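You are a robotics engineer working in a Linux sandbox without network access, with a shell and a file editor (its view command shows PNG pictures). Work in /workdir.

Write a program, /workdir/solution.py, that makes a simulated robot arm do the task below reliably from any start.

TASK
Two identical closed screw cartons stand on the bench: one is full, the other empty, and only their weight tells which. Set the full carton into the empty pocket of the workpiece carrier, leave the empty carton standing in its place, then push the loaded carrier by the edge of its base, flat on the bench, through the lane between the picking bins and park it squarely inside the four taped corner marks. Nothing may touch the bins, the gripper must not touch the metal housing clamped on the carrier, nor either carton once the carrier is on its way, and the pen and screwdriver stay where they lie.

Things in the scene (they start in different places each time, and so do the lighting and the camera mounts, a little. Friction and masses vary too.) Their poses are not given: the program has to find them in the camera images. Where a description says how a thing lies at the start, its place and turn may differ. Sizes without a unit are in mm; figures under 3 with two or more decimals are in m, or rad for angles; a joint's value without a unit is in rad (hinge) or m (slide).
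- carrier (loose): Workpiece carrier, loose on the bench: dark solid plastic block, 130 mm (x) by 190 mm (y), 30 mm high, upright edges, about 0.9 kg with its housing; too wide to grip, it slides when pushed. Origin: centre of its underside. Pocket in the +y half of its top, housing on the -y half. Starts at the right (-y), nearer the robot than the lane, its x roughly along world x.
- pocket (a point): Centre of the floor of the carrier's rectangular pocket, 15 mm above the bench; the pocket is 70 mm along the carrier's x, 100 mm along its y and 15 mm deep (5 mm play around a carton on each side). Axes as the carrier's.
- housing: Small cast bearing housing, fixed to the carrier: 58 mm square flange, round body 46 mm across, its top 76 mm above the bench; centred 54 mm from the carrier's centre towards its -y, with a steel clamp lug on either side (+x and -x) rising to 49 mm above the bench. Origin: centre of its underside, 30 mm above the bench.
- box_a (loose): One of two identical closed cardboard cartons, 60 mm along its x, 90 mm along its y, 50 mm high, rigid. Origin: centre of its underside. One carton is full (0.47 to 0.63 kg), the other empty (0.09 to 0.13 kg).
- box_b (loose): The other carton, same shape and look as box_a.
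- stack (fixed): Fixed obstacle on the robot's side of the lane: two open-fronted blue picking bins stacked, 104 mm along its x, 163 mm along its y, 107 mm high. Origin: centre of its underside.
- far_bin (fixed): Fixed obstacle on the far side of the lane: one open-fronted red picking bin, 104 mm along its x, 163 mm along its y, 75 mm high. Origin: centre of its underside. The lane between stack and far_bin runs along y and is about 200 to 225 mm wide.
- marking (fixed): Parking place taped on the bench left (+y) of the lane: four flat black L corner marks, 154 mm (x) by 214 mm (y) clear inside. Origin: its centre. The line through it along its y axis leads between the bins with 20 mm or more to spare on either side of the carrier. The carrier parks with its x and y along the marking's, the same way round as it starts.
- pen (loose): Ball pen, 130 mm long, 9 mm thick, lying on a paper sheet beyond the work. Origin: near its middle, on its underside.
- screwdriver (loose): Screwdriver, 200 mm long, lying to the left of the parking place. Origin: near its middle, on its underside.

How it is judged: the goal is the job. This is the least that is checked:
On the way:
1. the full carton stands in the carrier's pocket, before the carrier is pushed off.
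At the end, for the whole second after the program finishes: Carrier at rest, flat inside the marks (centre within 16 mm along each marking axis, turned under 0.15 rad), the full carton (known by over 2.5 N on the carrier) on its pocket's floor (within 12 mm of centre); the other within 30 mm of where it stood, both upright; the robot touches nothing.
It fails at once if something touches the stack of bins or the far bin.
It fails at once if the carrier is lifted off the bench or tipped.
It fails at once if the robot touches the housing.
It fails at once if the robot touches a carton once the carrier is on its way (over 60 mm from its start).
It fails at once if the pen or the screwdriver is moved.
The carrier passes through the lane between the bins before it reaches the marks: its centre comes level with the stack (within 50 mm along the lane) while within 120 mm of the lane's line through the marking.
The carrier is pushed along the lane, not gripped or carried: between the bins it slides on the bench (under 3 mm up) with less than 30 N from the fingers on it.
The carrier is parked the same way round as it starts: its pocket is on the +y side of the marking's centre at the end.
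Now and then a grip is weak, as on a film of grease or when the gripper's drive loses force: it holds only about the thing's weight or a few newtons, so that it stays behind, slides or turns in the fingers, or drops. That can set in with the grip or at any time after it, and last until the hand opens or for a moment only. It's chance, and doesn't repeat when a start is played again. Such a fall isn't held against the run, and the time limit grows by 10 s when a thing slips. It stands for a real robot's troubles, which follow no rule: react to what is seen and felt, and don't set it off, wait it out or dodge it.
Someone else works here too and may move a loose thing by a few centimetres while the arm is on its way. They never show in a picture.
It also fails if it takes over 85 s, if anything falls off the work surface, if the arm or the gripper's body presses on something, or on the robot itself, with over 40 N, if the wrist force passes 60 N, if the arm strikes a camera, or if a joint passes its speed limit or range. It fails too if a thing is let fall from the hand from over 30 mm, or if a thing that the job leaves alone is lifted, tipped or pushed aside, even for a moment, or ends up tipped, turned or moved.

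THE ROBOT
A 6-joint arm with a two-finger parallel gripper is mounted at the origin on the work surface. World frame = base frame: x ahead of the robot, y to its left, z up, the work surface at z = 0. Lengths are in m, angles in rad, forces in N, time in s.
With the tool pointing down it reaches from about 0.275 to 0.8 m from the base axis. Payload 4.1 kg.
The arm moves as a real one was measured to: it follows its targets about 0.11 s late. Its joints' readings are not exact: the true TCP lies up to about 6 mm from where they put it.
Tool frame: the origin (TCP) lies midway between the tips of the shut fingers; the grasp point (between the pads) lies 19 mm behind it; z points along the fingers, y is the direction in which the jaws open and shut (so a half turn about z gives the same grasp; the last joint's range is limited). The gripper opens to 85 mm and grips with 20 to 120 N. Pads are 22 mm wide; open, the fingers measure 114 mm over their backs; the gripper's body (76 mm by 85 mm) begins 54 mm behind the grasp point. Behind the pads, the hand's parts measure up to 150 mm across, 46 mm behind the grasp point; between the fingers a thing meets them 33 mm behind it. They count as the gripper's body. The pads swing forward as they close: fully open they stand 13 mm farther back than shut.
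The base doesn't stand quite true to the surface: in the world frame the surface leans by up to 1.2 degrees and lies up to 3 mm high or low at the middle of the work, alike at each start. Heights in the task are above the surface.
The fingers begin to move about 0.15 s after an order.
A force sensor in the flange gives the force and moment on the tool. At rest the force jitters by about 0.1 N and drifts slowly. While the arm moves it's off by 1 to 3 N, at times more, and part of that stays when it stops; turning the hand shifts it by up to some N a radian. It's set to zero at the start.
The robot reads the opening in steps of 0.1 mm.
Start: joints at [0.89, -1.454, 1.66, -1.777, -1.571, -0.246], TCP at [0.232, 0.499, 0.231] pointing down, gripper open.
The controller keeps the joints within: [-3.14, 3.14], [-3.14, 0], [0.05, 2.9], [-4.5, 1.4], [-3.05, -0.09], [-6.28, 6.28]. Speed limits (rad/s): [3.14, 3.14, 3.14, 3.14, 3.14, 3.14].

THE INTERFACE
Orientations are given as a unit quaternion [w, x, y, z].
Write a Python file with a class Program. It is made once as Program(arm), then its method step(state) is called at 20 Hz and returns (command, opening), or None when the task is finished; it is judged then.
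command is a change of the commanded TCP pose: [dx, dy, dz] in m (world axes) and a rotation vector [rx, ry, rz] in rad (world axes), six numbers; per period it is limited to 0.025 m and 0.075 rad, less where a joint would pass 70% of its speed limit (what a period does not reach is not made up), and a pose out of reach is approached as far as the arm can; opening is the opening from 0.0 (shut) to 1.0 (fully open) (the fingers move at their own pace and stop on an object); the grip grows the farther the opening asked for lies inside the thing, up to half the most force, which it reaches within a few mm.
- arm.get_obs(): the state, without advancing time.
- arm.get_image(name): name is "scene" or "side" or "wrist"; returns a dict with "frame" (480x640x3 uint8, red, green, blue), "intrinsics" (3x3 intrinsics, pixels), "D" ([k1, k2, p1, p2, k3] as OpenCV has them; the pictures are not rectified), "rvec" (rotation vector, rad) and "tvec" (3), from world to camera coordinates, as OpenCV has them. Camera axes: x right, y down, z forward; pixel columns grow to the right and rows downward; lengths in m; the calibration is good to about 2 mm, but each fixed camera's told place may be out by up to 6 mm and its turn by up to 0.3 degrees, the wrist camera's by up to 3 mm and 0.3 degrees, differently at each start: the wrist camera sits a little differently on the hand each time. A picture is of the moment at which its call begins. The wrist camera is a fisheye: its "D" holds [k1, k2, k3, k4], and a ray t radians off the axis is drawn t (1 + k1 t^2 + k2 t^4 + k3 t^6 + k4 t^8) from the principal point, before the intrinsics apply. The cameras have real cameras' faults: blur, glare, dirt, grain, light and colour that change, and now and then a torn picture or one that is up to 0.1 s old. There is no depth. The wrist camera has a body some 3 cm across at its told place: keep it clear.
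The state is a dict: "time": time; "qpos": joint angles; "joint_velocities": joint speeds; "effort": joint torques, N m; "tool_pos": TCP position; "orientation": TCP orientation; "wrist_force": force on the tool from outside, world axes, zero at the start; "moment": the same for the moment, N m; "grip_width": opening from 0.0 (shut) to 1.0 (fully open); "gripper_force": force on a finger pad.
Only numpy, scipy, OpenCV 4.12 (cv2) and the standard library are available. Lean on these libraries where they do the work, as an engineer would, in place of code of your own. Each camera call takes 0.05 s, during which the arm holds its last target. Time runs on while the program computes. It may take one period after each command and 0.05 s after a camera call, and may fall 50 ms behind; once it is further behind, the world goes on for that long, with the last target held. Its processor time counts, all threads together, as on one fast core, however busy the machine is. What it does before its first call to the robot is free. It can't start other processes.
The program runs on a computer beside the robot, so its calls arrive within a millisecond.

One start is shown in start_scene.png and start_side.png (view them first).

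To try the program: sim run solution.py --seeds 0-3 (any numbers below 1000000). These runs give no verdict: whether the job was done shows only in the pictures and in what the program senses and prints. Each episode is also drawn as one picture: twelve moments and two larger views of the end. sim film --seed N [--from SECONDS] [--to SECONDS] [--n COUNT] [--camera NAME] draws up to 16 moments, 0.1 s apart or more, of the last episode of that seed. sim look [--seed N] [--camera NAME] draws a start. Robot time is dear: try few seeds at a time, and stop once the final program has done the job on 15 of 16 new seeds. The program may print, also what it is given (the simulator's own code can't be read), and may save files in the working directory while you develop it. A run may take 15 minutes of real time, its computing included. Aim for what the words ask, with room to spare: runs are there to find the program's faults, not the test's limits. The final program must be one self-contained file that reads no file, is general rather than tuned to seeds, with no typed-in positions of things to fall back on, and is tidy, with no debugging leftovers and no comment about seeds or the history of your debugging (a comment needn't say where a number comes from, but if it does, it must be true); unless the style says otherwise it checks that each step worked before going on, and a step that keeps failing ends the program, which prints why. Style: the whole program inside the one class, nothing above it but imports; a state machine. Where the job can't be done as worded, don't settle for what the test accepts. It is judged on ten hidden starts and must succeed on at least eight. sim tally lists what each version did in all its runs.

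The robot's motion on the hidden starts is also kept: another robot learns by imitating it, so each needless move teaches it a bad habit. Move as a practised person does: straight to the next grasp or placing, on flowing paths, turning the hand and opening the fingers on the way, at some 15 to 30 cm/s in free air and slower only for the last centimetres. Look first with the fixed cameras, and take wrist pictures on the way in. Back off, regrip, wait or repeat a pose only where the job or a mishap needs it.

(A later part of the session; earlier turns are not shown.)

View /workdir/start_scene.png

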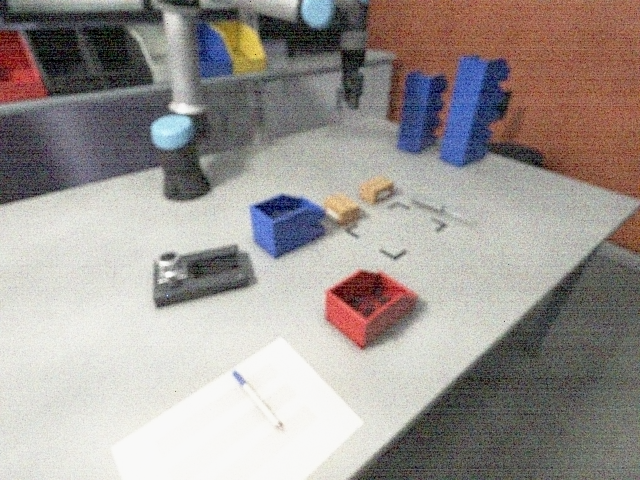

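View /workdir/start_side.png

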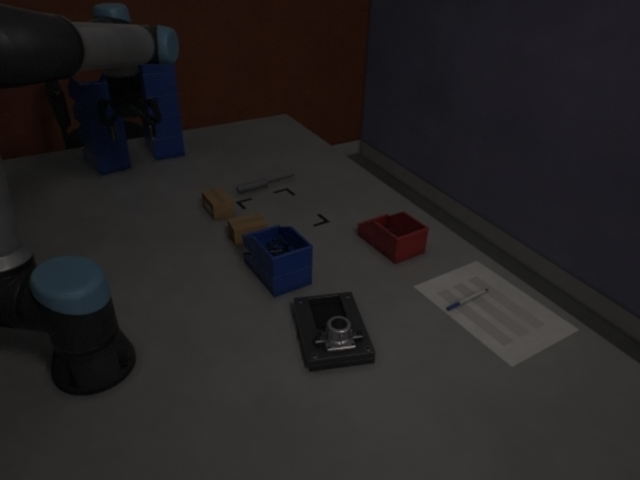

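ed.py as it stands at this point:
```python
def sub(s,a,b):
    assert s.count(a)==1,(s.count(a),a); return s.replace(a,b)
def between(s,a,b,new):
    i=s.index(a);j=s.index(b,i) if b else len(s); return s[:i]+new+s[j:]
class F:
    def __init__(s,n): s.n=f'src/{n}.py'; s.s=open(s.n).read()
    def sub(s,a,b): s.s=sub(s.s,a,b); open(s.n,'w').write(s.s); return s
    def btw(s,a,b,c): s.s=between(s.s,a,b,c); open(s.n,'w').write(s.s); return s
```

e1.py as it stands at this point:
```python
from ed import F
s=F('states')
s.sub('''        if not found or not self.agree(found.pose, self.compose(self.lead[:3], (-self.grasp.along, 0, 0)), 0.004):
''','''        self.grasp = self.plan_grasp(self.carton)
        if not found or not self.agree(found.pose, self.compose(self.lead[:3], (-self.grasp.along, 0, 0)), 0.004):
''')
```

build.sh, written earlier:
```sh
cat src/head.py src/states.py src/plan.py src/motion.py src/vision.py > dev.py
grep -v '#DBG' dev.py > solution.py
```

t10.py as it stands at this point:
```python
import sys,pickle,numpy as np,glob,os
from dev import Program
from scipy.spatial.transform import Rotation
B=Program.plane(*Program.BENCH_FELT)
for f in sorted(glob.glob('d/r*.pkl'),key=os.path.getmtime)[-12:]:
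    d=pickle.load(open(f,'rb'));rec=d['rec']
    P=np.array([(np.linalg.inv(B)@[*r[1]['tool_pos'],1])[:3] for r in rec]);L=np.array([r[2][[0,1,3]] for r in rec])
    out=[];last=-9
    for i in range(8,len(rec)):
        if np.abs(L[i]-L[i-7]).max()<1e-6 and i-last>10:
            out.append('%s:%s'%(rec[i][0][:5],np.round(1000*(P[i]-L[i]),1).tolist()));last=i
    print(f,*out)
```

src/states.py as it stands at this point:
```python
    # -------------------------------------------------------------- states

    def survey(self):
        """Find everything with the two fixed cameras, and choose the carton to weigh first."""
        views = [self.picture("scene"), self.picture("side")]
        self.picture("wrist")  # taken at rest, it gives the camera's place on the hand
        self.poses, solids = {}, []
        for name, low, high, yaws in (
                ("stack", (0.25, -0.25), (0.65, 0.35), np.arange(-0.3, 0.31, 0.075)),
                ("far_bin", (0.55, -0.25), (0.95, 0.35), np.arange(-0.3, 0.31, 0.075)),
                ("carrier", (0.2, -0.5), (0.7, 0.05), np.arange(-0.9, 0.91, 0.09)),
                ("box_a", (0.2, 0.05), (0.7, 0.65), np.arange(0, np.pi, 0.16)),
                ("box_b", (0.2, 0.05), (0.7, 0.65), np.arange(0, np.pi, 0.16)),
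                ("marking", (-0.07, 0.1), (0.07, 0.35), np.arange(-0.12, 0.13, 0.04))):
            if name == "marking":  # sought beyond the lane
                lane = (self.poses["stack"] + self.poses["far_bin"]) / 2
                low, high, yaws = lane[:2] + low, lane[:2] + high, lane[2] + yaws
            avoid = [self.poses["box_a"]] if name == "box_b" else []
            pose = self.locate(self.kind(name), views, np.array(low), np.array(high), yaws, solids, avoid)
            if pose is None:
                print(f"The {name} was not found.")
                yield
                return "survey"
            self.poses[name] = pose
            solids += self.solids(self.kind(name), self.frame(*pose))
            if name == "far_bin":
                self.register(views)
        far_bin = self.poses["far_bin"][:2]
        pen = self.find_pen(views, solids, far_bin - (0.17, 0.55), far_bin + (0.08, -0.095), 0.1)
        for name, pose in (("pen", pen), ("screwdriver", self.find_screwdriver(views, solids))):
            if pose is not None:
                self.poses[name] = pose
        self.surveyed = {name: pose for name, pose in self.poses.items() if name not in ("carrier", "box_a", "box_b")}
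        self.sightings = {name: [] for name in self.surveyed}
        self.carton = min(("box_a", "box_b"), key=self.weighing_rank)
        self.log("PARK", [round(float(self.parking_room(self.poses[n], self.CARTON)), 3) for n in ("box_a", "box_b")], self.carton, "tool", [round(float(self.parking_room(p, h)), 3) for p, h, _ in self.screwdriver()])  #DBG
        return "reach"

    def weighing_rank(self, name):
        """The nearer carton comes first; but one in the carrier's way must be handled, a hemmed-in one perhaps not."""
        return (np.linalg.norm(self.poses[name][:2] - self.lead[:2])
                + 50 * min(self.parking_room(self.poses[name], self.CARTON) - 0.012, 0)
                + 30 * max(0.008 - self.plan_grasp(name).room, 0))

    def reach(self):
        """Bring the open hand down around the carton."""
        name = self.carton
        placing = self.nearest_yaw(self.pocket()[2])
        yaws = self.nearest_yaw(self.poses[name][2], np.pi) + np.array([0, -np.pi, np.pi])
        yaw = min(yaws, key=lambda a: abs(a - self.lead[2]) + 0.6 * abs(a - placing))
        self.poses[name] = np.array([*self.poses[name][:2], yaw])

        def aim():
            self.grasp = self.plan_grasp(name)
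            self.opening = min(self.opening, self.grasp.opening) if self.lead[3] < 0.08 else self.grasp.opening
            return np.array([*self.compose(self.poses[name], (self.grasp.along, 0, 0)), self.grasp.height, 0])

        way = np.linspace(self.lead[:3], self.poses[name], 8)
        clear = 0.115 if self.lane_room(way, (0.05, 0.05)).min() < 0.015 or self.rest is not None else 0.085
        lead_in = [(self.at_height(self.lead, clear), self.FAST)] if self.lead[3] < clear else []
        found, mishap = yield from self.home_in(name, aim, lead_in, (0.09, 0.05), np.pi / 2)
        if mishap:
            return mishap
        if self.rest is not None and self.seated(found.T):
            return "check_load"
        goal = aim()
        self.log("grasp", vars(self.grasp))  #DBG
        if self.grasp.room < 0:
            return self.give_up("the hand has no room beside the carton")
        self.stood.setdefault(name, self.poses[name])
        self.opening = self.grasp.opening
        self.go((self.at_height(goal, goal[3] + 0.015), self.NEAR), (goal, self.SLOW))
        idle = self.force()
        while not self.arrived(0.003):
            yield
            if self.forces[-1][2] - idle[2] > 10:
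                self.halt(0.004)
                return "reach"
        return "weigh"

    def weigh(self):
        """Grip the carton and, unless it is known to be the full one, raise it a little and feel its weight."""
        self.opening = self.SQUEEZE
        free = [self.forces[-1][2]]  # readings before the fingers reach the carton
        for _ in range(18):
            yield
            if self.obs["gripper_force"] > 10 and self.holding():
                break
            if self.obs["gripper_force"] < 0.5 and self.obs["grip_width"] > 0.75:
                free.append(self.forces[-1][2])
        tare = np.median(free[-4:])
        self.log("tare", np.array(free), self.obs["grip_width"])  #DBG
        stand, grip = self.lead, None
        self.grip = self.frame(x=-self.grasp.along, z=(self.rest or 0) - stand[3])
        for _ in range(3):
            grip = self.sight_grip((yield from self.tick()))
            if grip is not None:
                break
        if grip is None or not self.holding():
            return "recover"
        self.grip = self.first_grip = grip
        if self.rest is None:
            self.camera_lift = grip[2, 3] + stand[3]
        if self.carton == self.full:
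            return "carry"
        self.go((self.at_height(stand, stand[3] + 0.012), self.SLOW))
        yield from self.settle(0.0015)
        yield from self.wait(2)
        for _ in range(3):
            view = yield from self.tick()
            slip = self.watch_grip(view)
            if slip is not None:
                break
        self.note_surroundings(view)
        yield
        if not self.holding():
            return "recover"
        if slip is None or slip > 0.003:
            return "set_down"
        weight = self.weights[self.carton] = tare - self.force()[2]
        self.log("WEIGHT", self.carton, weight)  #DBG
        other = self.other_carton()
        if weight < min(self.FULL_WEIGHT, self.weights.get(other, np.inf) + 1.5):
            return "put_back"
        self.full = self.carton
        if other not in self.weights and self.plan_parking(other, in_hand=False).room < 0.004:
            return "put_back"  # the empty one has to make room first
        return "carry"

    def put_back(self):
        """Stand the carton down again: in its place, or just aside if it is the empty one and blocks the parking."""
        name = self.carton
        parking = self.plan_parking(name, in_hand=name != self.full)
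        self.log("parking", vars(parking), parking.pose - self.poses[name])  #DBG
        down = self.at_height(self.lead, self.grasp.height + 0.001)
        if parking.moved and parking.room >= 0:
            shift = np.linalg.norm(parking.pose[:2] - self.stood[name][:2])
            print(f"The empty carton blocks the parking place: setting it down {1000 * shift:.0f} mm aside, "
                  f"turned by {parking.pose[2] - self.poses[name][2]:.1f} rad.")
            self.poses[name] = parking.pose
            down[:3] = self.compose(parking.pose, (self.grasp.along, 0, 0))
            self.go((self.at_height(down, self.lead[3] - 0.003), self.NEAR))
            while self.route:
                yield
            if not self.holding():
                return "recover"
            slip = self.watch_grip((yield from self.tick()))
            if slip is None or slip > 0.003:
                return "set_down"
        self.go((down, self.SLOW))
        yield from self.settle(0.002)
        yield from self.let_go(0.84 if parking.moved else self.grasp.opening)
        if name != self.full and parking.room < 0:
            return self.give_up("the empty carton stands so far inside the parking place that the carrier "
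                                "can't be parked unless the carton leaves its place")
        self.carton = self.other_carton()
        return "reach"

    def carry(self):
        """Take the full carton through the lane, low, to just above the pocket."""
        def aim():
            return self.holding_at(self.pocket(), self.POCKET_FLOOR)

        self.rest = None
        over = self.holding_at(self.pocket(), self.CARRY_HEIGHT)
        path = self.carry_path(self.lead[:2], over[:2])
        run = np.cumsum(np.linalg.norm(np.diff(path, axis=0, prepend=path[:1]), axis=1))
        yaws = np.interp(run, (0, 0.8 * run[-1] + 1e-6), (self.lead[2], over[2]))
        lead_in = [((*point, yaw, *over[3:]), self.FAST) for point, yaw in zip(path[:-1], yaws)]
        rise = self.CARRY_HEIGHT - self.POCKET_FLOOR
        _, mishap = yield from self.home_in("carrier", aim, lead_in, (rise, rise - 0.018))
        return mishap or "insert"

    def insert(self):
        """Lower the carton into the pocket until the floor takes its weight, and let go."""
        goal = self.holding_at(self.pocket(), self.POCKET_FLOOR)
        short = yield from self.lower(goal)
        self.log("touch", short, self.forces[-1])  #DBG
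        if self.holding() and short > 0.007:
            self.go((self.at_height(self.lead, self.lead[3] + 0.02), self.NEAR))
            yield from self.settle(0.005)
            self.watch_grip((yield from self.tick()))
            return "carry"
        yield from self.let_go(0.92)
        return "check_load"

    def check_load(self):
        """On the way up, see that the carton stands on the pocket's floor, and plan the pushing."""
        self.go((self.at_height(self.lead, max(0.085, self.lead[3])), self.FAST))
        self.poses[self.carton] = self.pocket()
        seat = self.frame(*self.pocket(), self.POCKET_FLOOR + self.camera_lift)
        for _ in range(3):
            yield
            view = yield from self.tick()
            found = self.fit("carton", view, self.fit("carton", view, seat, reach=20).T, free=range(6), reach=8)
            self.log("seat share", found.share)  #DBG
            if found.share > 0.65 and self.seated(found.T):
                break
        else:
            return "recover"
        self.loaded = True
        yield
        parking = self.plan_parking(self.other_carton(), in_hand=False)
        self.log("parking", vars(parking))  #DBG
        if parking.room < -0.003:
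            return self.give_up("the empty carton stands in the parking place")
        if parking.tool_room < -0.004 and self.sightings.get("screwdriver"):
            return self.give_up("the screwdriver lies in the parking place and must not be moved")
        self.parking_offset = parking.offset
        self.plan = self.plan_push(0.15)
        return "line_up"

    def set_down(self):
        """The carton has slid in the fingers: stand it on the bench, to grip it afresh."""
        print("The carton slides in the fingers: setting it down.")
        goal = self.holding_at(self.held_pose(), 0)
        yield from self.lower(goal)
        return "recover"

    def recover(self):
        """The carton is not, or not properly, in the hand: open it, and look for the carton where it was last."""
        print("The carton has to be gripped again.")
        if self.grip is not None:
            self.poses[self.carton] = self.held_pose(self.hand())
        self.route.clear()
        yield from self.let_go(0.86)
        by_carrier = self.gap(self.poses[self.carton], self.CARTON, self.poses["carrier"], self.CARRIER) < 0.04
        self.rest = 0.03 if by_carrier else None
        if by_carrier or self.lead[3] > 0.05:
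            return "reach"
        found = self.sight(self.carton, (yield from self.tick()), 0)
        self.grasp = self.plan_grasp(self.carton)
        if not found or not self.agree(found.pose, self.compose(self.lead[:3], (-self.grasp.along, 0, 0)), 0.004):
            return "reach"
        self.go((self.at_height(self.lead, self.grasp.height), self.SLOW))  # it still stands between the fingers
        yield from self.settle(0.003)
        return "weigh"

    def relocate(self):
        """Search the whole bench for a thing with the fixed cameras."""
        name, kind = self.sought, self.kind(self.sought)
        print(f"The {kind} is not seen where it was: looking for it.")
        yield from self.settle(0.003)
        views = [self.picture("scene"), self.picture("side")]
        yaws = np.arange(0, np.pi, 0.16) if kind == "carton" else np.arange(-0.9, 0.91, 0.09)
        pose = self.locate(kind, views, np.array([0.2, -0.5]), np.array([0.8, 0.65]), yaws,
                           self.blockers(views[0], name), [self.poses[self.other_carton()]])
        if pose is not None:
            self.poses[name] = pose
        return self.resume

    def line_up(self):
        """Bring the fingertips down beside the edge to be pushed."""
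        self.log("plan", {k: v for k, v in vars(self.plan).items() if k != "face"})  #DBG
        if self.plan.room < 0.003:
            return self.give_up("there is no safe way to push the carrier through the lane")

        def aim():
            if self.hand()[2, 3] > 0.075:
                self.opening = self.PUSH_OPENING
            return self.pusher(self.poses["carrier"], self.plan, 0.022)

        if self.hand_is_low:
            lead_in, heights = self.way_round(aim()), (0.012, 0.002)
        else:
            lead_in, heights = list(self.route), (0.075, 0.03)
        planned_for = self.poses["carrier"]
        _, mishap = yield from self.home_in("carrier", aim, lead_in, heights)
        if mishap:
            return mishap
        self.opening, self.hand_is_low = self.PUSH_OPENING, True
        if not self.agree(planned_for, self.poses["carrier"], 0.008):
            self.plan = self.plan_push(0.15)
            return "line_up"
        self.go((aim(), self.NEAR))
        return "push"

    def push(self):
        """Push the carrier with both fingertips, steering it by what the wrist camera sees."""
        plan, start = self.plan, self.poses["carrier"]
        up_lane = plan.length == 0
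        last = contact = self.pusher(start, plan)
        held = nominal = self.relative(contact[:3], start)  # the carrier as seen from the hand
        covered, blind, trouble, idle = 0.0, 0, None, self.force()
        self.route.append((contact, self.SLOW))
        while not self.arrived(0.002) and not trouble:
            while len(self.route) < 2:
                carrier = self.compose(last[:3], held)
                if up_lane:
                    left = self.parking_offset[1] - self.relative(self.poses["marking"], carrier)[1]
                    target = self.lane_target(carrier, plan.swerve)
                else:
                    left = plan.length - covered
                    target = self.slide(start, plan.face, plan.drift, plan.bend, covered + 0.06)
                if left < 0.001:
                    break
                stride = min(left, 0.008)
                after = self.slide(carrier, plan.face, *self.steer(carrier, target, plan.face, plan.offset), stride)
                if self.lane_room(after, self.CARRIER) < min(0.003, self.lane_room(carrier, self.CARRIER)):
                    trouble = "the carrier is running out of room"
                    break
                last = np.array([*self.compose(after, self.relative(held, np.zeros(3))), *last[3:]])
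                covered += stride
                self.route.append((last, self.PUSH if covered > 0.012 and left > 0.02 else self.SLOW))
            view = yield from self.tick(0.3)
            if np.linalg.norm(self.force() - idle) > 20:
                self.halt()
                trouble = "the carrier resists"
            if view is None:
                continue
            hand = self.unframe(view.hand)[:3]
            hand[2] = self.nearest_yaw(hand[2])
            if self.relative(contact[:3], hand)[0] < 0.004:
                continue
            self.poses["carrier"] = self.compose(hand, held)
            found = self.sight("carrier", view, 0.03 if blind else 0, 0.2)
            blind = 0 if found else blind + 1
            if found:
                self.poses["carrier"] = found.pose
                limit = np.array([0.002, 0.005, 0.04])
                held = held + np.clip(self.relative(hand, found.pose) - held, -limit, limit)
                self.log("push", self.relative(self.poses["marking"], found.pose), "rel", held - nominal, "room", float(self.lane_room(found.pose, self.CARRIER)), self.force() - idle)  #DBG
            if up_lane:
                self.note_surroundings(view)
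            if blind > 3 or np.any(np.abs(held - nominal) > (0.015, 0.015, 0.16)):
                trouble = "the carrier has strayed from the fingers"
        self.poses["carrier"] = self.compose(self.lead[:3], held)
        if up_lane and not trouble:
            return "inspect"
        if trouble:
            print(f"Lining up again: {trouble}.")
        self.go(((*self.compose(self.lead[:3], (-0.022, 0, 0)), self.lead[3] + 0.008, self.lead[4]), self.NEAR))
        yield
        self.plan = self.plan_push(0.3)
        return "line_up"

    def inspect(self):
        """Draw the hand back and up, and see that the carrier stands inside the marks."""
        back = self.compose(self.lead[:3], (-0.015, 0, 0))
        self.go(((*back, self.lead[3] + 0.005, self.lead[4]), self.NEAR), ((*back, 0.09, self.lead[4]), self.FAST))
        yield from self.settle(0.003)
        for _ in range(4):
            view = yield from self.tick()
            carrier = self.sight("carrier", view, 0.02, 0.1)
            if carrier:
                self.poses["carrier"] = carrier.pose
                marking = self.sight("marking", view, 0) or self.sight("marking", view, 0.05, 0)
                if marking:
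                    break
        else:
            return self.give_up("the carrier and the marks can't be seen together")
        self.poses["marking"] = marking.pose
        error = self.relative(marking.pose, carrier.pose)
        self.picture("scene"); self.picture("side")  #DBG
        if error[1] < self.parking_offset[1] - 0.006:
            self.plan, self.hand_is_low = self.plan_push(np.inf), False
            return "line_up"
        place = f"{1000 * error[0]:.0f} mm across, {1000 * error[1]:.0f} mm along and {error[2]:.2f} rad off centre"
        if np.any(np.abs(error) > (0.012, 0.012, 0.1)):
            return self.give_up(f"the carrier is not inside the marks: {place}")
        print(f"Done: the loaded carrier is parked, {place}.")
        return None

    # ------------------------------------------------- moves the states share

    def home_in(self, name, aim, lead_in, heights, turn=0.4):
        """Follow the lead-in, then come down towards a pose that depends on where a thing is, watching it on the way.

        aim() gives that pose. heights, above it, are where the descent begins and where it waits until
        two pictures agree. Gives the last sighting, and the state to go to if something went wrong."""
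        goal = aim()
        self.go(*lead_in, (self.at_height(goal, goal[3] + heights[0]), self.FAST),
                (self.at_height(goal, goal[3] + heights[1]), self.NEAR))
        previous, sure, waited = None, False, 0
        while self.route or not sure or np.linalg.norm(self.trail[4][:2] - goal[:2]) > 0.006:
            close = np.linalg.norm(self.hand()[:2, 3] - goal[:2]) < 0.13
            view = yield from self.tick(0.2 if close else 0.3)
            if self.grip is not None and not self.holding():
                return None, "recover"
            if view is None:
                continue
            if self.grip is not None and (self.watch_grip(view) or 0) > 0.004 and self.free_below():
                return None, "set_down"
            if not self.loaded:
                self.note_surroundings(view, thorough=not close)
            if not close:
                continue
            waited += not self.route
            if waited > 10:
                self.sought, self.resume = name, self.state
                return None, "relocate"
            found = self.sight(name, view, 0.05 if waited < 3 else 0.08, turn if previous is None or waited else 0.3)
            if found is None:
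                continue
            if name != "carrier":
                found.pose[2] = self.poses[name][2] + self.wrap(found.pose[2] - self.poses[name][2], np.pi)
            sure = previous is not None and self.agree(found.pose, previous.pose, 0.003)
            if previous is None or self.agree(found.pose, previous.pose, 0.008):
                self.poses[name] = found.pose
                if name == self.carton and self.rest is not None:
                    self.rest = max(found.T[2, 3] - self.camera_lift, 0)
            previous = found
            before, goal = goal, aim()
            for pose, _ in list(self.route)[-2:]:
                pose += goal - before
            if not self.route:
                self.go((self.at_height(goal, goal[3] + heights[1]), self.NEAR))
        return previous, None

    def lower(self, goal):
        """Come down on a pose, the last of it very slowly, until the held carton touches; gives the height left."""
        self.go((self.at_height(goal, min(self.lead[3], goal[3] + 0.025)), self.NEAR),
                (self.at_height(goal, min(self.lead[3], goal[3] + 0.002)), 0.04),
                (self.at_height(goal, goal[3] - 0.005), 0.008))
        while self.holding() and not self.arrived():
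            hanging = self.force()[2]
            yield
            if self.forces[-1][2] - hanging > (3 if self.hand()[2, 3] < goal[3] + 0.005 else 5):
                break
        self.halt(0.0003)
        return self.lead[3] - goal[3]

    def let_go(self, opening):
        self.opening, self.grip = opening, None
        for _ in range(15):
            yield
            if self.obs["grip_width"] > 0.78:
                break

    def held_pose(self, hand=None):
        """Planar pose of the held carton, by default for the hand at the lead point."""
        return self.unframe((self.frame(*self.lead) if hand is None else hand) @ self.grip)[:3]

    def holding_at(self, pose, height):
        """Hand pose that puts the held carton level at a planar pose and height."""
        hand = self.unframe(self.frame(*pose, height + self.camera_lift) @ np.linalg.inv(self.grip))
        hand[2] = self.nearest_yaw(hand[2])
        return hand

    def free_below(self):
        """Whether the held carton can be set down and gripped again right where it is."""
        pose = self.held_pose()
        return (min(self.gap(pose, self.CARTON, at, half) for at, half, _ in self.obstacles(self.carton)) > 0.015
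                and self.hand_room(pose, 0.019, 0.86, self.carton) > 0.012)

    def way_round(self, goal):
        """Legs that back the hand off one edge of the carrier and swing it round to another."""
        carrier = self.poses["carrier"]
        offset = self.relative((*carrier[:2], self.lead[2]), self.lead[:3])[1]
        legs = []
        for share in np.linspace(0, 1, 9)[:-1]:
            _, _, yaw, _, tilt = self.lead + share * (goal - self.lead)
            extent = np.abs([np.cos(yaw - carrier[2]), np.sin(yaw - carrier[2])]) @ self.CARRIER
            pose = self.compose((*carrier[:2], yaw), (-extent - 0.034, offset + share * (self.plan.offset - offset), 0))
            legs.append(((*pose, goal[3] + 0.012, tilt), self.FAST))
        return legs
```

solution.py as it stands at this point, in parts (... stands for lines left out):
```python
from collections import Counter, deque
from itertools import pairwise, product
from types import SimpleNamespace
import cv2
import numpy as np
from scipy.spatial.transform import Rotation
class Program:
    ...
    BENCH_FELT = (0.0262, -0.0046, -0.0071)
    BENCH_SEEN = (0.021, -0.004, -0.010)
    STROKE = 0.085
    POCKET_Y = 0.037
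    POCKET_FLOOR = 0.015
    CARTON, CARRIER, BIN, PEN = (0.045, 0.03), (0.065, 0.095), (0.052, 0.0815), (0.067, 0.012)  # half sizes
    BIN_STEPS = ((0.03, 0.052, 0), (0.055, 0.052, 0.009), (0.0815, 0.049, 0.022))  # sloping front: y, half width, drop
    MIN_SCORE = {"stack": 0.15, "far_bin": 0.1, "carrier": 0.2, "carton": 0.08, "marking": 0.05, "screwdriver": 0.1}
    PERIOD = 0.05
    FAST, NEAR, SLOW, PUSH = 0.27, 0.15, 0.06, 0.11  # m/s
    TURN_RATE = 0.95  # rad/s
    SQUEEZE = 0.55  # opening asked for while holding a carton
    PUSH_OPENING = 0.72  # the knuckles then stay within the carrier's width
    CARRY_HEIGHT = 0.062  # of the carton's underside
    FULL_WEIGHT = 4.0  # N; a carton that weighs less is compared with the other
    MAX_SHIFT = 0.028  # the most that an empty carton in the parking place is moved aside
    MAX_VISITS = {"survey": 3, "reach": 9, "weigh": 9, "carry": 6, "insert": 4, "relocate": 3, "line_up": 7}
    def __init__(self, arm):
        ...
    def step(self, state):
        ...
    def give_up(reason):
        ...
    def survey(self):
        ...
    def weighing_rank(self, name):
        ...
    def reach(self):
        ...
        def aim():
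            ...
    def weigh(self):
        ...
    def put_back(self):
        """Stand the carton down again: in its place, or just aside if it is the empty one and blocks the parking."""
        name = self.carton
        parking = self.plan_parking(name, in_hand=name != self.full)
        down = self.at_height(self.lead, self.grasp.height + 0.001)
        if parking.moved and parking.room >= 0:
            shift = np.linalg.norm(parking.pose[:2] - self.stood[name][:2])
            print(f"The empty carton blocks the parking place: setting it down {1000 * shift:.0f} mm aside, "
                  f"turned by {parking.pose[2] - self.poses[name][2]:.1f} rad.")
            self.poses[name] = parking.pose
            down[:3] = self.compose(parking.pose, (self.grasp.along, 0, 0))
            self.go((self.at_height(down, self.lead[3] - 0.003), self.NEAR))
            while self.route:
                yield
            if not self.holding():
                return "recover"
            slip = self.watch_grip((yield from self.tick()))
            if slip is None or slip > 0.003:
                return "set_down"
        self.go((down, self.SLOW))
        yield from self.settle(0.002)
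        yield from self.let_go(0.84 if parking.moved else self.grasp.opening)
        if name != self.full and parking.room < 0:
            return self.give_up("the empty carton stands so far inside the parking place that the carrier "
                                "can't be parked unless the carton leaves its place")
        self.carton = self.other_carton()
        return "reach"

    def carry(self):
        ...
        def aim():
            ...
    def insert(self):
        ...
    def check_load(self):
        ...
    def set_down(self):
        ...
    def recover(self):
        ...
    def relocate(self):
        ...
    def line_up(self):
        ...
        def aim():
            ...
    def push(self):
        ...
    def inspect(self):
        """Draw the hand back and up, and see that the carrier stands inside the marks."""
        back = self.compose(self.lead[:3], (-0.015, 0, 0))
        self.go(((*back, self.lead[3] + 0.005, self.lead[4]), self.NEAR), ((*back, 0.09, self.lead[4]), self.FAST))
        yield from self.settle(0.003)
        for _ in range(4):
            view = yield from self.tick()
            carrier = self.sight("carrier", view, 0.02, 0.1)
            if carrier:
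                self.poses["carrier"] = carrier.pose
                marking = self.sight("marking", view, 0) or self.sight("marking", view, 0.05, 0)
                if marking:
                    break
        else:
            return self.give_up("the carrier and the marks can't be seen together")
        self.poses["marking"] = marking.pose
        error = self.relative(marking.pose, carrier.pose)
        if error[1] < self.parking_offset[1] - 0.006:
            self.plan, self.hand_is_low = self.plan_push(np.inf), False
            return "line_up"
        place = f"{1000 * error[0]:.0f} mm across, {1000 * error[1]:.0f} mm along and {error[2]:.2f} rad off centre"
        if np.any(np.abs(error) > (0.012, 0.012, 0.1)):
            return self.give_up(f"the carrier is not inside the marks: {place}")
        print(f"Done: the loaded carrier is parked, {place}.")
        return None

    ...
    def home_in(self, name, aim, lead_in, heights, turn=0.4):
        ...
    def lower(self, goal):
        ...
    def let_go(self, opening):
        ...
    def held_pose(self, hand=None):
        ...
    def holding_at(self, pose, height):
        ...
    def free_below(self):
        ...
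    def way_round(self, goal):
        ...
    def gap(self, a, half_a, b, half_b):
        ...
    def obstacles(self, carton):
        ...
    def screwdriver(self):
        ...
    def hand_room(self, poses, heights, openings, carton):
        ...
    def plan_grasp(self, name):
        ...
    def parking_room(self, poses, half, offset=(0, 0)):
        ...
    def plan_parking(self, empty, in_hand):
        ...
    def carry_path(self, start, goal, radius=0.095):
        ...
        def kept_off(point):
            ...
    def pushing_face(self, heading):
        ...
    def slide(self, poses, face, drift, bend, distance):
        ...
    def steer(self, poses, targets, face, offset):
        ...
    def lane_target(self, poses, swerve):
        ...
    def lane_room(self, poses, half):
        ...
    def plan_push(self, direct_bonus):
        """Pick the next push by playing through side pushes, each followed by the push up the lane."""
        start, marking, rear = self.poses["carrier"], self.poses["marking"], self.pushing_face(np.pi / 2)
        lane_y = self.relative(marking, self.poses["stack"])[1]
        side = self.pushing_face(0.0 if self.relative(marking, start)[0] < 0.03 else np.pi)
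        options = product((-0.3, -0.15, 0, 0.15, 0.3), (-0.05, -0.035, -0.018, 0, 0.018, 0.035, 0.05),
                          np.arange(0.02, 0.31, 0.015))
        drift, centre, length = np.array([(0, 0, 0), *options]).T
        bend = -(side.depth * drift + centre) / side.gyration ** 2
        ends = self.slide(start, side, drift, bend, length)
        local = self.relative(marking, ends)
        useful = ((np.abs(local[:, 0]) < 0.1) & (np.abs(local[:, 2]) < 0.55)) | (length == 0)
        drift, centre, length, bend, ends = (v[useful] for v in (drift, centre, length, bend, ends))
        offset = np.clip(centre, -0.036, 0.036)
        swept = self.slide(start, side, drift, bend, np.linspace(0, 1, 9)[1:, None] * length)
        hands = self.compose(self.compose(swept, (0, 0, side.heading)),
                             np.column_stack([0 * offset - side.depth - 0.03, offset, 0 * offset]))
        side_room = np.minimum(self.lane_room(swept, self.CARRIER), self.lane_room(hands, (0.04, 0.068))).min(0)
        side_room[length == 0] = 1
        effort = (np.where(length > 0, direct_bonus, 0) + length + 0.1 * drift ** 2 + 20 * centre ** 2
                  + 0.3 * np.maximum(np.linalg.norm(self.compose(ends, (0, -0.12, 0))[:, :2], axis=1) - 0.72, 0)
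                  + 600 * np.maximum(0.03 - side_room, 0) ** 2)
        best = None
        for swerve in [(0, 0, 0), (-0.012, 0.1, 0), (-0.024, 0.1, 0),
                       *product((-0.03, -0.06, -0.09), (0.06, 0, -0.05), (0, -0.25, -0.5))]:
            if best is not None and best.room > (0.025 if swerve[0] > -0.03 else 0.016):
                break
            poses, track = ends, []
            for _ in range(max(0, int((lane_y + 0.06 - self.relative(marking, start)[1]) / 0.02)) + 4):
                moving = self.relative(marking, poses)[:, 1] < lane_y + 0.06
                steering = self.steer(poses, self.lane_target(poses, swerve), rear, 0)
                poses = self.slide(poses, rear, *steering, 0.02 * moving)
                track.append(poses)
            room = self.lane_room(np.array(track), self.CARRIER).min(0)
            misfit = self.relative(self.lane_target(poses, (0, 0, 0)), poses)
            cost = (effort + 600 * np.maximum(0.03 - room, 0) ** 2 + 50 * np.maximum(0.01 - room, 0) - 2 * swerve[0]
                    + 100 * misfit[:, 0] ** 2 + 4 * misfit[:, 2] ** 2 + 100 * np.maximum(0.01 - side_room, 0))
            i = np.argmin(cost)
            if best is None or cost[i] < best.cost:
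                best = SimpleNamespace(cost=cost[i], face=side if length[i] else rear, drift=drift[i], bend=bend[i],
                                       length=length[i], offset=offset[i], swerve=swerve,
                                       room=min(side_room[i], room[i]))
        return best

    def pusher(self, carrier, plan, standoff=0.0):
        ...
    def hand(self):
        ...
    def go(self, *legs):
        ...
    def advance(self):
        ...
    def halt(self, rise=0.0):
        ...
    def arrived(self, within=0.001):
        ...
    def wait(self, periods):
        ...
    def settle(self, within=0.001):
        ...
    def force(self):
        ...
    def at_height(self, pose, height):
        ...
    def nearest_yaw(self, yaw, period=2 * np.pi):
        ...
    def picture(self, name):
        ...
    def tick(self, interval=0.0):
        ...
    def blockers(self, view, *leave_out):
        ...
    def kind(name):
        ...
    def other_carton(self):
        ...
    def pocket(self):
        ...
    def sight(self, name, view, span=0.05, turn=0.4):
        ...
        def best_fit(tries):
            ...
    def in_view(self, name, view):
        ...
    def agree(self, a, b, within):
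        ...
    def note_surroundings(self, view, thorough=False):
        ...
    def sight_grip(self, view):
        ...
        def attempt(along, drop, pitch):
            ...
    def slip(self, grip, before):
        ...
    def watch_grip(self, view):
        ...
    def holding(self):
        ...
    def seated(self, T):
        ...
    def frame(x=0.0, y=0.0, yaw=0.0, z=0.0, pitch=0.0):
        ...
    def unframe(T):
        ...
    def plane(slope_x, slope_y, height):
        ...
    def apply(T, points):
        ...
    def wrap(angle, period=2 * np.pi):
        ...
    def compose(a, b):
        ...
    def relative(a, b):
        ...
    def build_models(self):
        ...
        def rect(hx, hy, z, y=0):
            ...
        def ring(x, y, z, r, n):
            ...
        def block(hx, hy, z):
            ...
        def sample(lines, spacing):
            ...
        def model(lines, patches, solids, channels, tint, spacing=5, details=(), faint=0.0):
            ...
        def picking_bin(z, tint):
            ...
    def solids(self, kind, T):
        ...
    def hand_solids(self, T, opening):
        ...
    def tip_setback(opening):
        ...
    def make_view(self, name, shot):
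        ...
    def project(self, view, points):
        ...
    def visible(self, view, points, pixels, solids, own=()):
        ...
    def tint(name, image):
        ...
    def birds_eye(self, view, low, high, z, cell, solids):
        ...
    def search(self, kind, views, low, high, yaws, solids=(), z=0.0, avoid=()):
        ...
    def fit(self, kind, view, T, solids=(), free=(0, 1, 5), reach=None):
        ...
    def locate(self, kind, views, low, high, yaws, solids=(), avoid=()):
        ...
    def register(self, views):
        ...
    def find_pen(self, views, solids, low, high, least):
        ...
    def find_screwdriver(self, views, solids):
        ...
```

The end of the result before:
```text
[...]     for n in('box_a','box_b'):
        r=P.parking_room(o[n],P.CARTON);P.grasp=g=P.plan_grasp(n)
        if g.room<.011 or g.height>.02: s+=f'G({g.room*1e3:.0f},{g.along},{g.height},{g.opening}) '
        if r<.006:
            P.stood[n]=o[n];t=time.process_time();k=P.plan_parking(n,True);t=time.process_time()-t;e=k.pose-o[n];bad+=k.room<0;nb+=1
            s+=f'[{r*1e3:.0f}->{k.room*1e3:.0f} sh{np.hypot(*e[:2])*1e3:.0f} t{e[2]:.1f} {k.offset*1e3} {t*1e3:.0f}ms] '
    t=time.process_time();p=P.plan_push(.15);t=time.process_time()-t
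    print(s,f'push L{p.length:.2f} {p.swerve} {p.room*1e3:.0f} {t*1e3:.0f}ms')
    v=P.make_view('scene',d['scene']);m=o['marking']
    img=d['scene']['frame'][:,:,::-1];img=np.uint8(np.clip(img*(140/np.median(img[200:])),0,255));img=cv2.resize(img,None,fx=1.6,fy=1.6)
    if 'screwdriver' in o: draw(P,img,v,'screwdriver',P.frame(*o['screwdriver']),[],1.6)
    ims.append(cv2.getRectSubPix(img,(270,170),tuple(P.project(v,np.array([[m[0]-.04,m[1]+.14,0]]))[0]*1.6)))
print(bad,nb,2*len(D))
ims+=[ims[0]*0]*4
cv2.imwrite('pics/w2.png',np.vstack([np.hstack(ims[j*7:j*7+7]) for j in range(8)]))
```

```bash
cd /workdir && cat > lay.py <<'EOF'
import pickle,glob,cv2,numpy as np
from dev import Program
D=[pickle.load(open(f,'rb')) for f in sorted(glob.glob('d/g*.pkl'))]+[pickle.load(open(f,'rb'))['fixed'] for f in sorted(glob.glob('d/p*.pkl'))]
W=D[0]['wrist'];O=D[0]['obs'];N=['g%d'%i for i in range(len(D))]
for f in sorted(glob.glob('d/r*.pkl')):
    d=pickle.load(open(f,'rb'));e={}
    for n,o,s,*_ in d['shots'][:2]:
        s=dict(s);s['frame']=cv2.imdecode(s['frame'],1) if s['frame'].ndim<3 else s['frame'];e[n]=s
    D.append(e);N.append(f[2:8])
class Arm:
    def __init__(s,d): s.d=d
    def get_obs(s): return O
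    def get_image(s,n): return s.d.get(n,W)
L={}
for n,d in zip(N,D):
    P=Program(Arm(d));P.log=lambda *a:None
    try: next(P.action);print('FAIL',n);continue
    except StopIteration: pass
    if not any(np.linalg.norm(P.poses['marking']-q['marking'])+np.linalg.norm(P.poses['carrier']-q['carrier'])<.02 for q in L.values()): L[n]=dict(P.poses)
pickle.dump(L,open('layouts.pkl','wb'));print(len(L))
EOF
python3 lay.py
cat > lay2.py <<'EOF'
import pickle,cv2,numpy as np
from dev import Program
exec(open('lay.py').read().split('for f in sorted(glob.glob(\'d/r')[0]); 
class Arm:
    def get_obs(s): return O
L=pickle.load(open('layouts.pkl','rb'));P=Program(Arm());ims=[]
def rect(img,p,h,c,m):
    q=P.relative(m,P.compose(p,np.array([(i*h[0],j*h[1],0) for i,j in((-1,-1),(1,-1),(1,1),(-1,1))])))
    cv2.polylines(img,[np.int32(np.c_[200+q[:,0]*500,110-q[:,1]*500])],True,c,1,cv2.LINE_AA)
nb=0
for n,o in L.items():
    P.poses=dict(o);bad=[]
    for c in('box_a','box_b'):
        P.grasp=P.plan_grasp(c);P.stood={c:o[c]};k=P.plan_parking(c,True)
        if k.room<0: bad.append(c);nb+=1;print(n,c,np.round(P.relative(o['marking'],o[c])*[1e3,1e3,1],1),round(k.room*1e3),'grasp',round(P.grasp.room*1e3))
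        elif P.grasp.room<.004: print(n,c,'grasp',round(P.grasp.room*1e3))
    p=P.plan_push(.15)
    if p.room<.012: print(n,'push room',round(p.room*1e3),'pen',np.round(P.relative(o['marking'],o['pen'])*1e3),'stack',np.round(P.relative(o['marking'],o['stack'])*1e3))
    if bad or p.room<.012:
        img=np.full((520,340,3),255,np.uint8);m=o['marking']
        for k,h,c in(('marking',(.077,.107),(0,0,0)),('stack',P.BIN,(255,0,0)),('far_bin',P.BIN,(0,0,255)),('carrier',P.CARRIER,(90,90,90)),('pen',P.PEN,(255,0,255)),('screwdriver',(.1,.012),(0,150,0)),('box_a',P.CARTON,(0,140,255)),('box_b',P.CARTON,(0,140,255))):
            if k in o: rect(img,o[k],h,c,m)
        cv2.putText(img,n,(5,20),0,.6,(0,0,0),1);ims.append(img)
print(nb,2*len(L))
while len(ims)%6: ims.append(ims[0]*0)
cv2.imwrite('pics/l.png',np.vstack([np.hstack(ims[i:i+6]) for i in range(0,len(ims),6)]))
EOF
python3 lay2.py
```

View /workdir/pics/l.png

```text
81
g7 box_b [ -61.8 -118.3    2.6] -47 grasp 9
g12 push room -1 pen [  70. -414.  -28.] stack [-163. -228.  -29.]
g17 box_b grasp 4
g18 box_a [ -67.2 -100.4    2.8] -41 grasp 4
g18 box_b [-55.7  11.9   2.4] -52 grasp 23
g21 box_b [-52.4 -21.9   0.1] -50 grasp 47
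g22 box_a [-50.4  -0.6   2.5] -59 grasp 76
g37 box_a [ -24.3 -127.4    1.5] -63 grasp 19
g38 box_a [-27.8  22.3   2.9] -77 grasp 62
g40 box_b grasp 3
r19185 box_a [ -14.7 -220.9    0.8] -48 grasp 23
r19185 box_b [ -56.5 -103.8    2.7] -52 grasp 14
r31186 box_a [ -36.2 -159.4    1.8] -57 grasp 1
r70538 box_b [-28.5 -89.9   2.8] -79 grasp 31
r75382 box_b grasp 3
r75659 box_a [-39.3  38.4   0.9] -66 grasp 68
r86092 box_a [-15.9  59.3   2.7] -72 grasp 23
r86545 box_a [-54.3 -66.8   1.3] -41 grasp 80
r96471 box_a [-51.2  61.3   1.7] -39 grasp 74
r96471 push room 10 pen [ 116. -366.  -51.] stack [-162. -243.  -35.]
15 162
```

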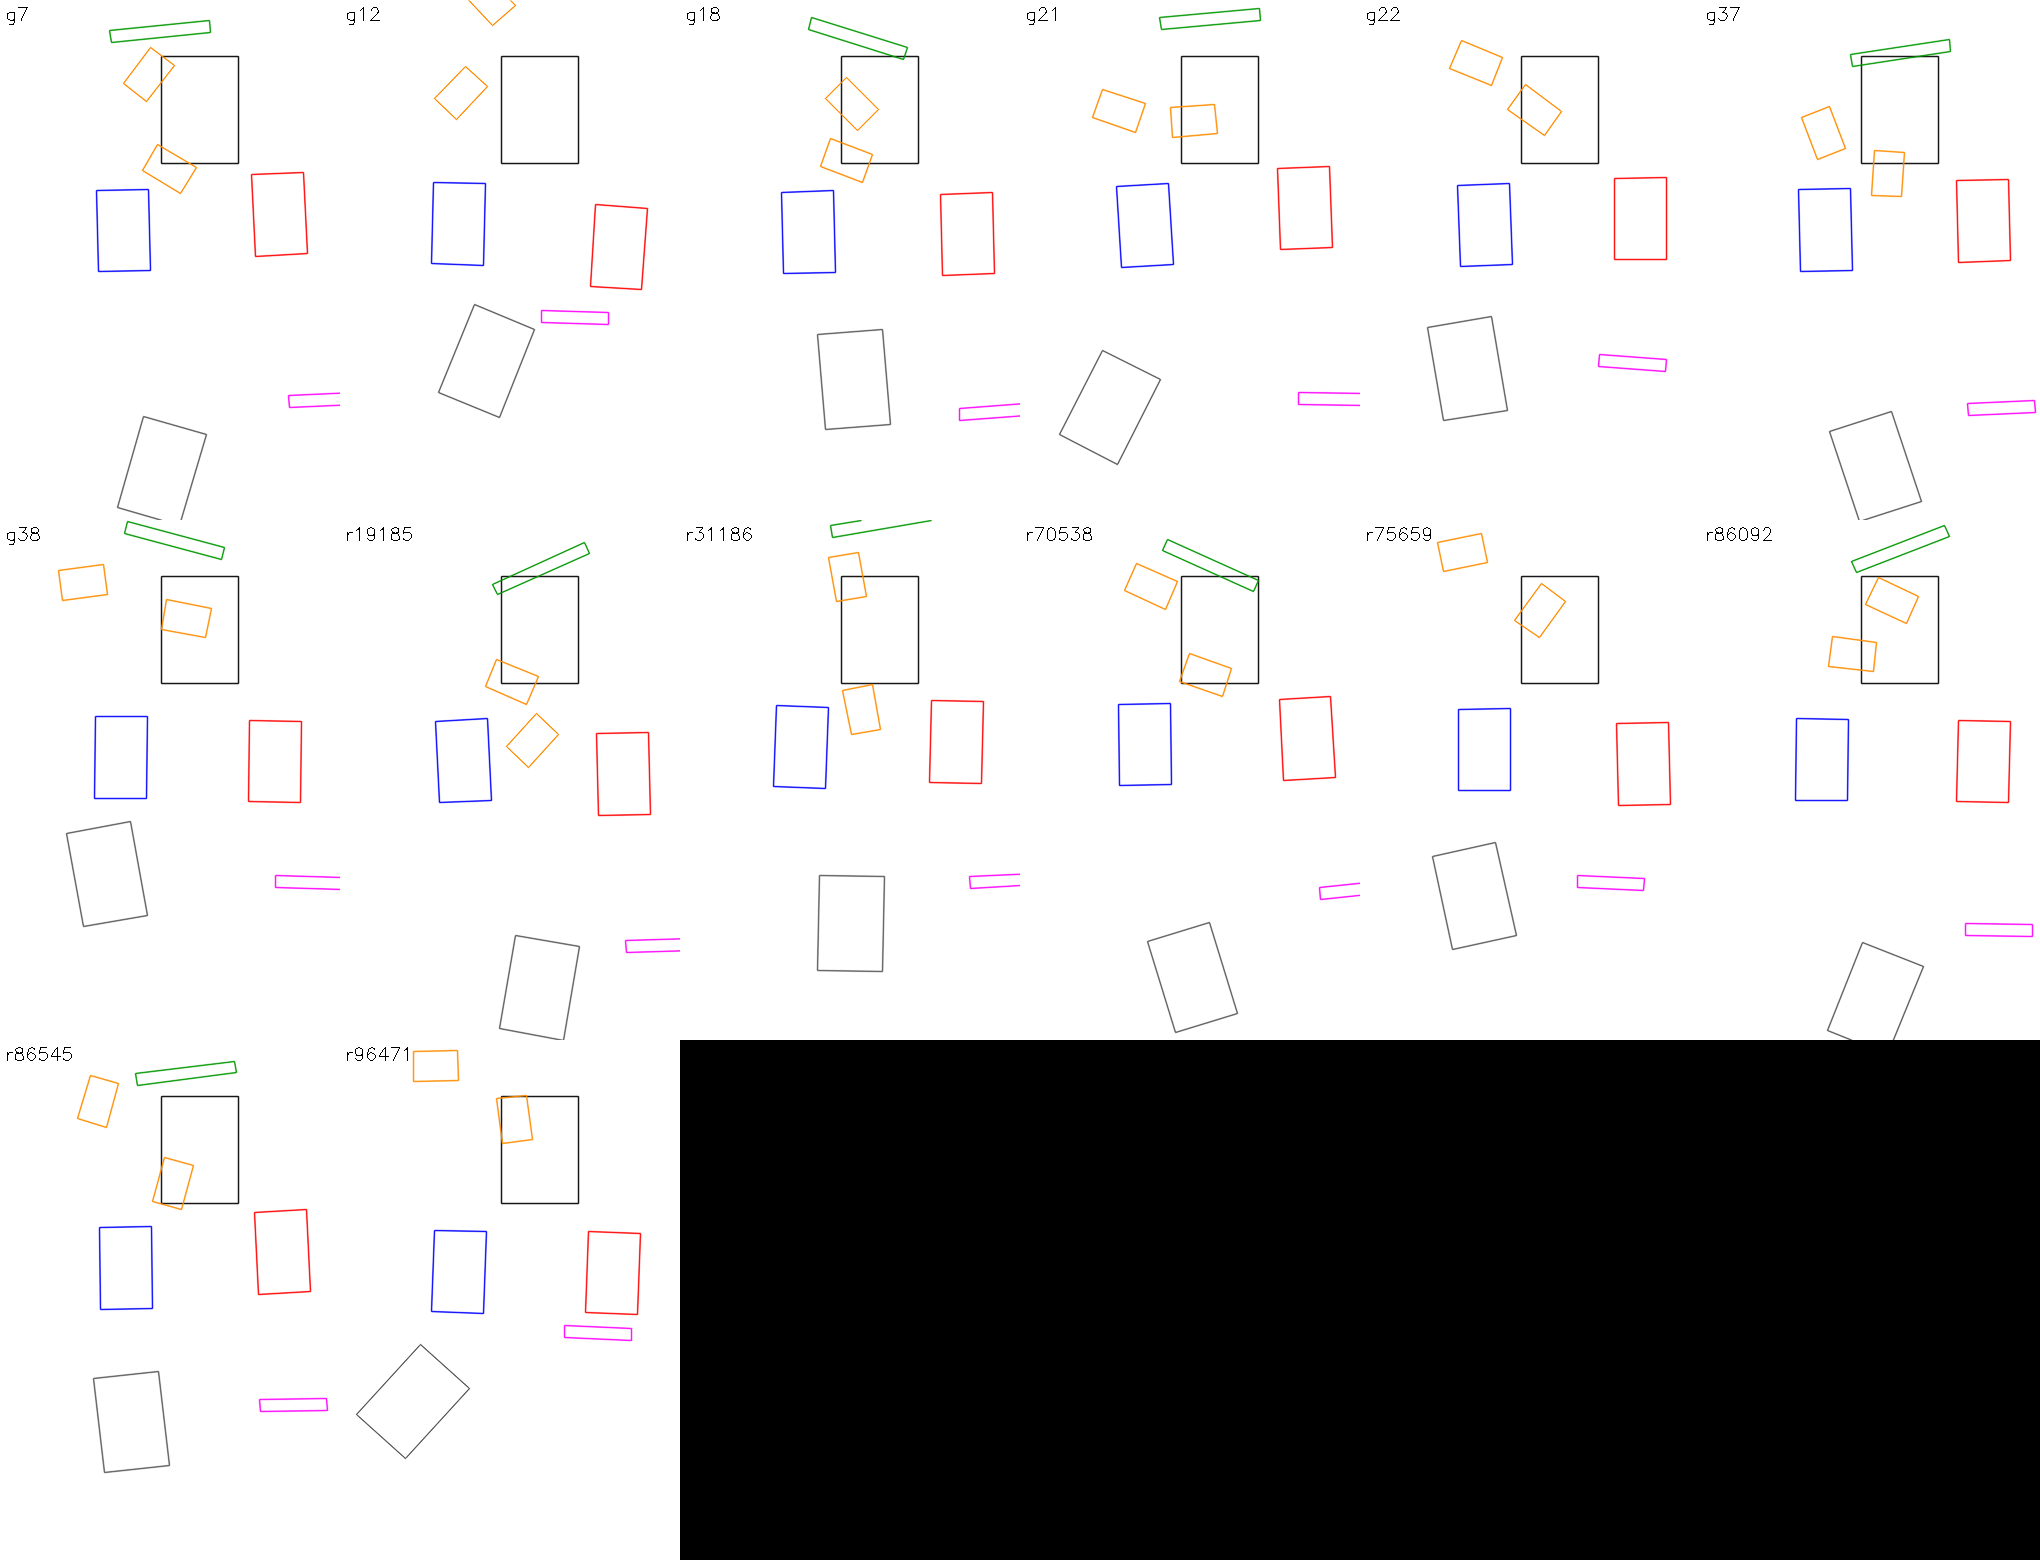

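```bash
cd /workdir && cat > t13.py <<'EOF'
import pickle,numpy as np,time
exec(open('lay.py').read().split('for f in sorted(glob.glob(\'d/r')[0])
class Arm:
    def get_obs(s): return O
L=list(pickle.load(open('layouts.pkl','rb')).values());P=Program(Arm());P.carton='box_a'
P.poses=o=pickle.load(open('d/r96471.pkl','rb'))['poses']
print({k:np.round(P.relative(o['marking'],v),3).tolist() for k,v in o.items()})
p=P.plan_push(.15);print({k:v for k,v in vars(p).items() if k!='face'})
rng=np.random.default_rng(0);R=[];T=[]
while len(R)<600:
    o=dict(L[rng.integers(len(L))]);q=L[rng.integers(len(L))]
    if 'pen' not in q: continue
    o['pen']=q['pen'];o['carrier']=L[rng.integers(len(L))]['carrier']+[*rng.normal(0,.012,2),0];P.poses=o
    if P.lane_room(o['carrier'],P.CARRIER)<.015 or P.gap(o['pen'],P.PEN,o['far_bin'],P.BIN)<.005 or P.parking_room(o['box_b'],P.CARTON)<.004: continue
    t=time.process_time();p=P.plan_push(.15);T.append(time.process_time()-t);R.append(p.room)
    if p.room<.006: print(round(p.room*1e3),p.swerve,*[(k,np.round(P.relative(o['marking'],o[k]),2).tolist()) for k in('pen','stack','carrier')])
R=np.array(R);print([(x,np.mean(R<x).round(3)) for x in(.003,.006,.01,.015,.02)],max(T),np.median(T))
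EOF
python3 t13.py
cat > e1.py <<'EOF'
from ed import F
p=F('plan')
p.sub('''        for swerve in [(0, 0, 0), (-0.012, 0.1, 0), (-0.024, 0.1, 0),
                       *product((-0.03, -0.06, -0.09), (0.06, 0, -0.05), (0, -0.25, -0.5))]:
            if best is not None and best.room > (0.025 if swerve[0] > -0.03 else 0.016):
                break
''','''        slight = [*product((-0.012, -0.02, -0.028, -0.036), (0.1, 0.18), [0])]
        wide = [*product((-0.03, -0.045, -0.06, -0.09), (0.06, 0, -0.05), (0, -0.25, -0.5))]
        for swerve in [(0, 0, 0), *slight, *wide]:
            if best is not None and best.room > (0.025 if swerve in slight else 0.016):
                break
''')
p.sub('''            room = self.lane_room(np.array(track), self.CARRIER).min(0)
''','''            room = self.lane_room(np.array(track), self.CARRIER).min(0)
            if swerve[0]:
                to_carton = self.gap(np.array(track), self.CARRIER, self.poses[self.other_carton()], self.CARTON)
                room = np.minimum(room, to_carton.min(0) + 0.005)
''')
s=F('states')
s.btw('''        for _ in range(4):
            view = yield from self.tick()
            carrier = self.sight("carrier", view, 0.02, 0.1)''','''        self.picture("scene"); self.picture("side")''','''        for _ in range(4):
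            view = yield from self.tick()
            carrier = self.sight("carrier", view, 0.02, 0.1)
            marking = self.sight("marking", view, 0) or self.sight("marking", view, 0.05, 0)
            if carrier and (marking or len(self.sightings["marking"]) > 1):
                break
        else:
            return self.give_up("the wrist camera can't make out the carrier and the marks")
        self.poses["carrier"] = carrier.pose
        if marking:
            self.poses["marking"] = marking.pose
        error = self.relative(self.poses["marking"], carrier.pose)
''')
s.sub('''"the empty carton stands so far inside the parking place that the carrier "
                                "can't be parked unless the carton leaves its place")''','''"the empty carton stands so far in the carrier's way that the carrier "
                                "can't be parked unless the carton leaves its place")''')
EOF
python3 e1.py; sh build.sh; python3 t13.py
```

```text
{'stack': [-0.162, -0.244, -0.035], 'far_bin': [0.147, -0.244, -0.03], 'carrier': [-0.272, -0.515, -0.737], 'box_a': [-0.248, -0.488, 0.834], 'box_b': [-0.215, 0.176, 0.036], 'marking': [0.0, 0.0, 0.0], 'pen': [0.112, -0.363, -0.04], 'screwdriver': [-0.086, 0.335, -0.127]}
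{'cost': np.float64(1.3417861877309685), 'drift': np.float64(0.15), 'bend': np.float64(4.488888888888889), 'length': np.float64(0.2750000000000001), 'offset': np.float64(-0.035), 'swerve': (-0.03, 0.06, -0.5), 'room': np.float64(0.002890980907107925)}
-4 (-0.024, 0.1, 0) ('pen', [0.12, -0.44, -0.08]) ('stack', [-0.15, -0.24, -0.0]) ('carrier', [-0.02, -0.55, -0.17])
-8 (-0.03, 0.06, 0) ('pen', [0.22, -0.49, 0.07]) ('stack', [-0.15, -0.26, 0.01]) ('carrier', [0.03, -0.46, -0.35])
6 (-0.012, 0.1, 0) ('pen', [0.13, -0.42, 0.04]) ('stack', [-0.16, -0.26, -0.02]) ('carrier', [-0.04, -0.44, 0.43])
[(0.003, np.float64(0.003)), (0.006, np.float64(0.005)), (0.01, np.float64(0.007)), (0.015, np.float64(0.027)), (0.02, np.float64(0.107))] 0.14850629800000004 0.006149724999999884
{'stack': [-0.162, -0.244, -0.035], 'far_bin': [0.147, -0.244, -0.03], 'carrier': [-0.272, -0.515, -0.737], 'box_a': [-0.248, -0.488, 0.834], 'box_b': [-0.215, 0.176, 0.036], 'marking': [0.0, 0.0, 0.0], 'pen': [0.112, -0.363, -0.04], 'screwdriver': [-0.086, 0.335, -0.127]}
{'cost': np.float64(0.8568734310580784), 'drift': np.float64(0.0), 'bend': np.float64(3.1999999999999997), 'length': np.float64(0.20000000000000004), 'offset': np.float64(-0.018), 'swerve': (-0.028, 0.18, 0), 'room': np.float64(0.008063401389856398)}
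-4 (-0.028, 0.1, 0) ('pen', [0.12, -0.44, -0.08]) ('stack', [-0.15, -0.24, -0.0]) ('carrier', [-0.02, -0.55, -0.17])
-8 (-0.028, 0.1, 0) ('pen', [0.22, -0.49, 0.07]) ('stack', [-0.15, -0.26, 0.01]) ('carrier', [0.03, -0.46, -0.35])
6 (-0.012, 0.1, 0) ('pen', [0.13, -0.42, 0.04]) ('stack', [-0.16, -0.26, -0.02]) ('carrier', [-0.04, -0.44, 0.43])
[(0.003, np.float64(0.003)), (0.006, np.float64(0.005)), (0.01, np.float64(0.007)), (0.015, np.float64(0.025)), (0.02, np.float64(0.102))] 0.23662295299999947 0.0062687394999998425
```

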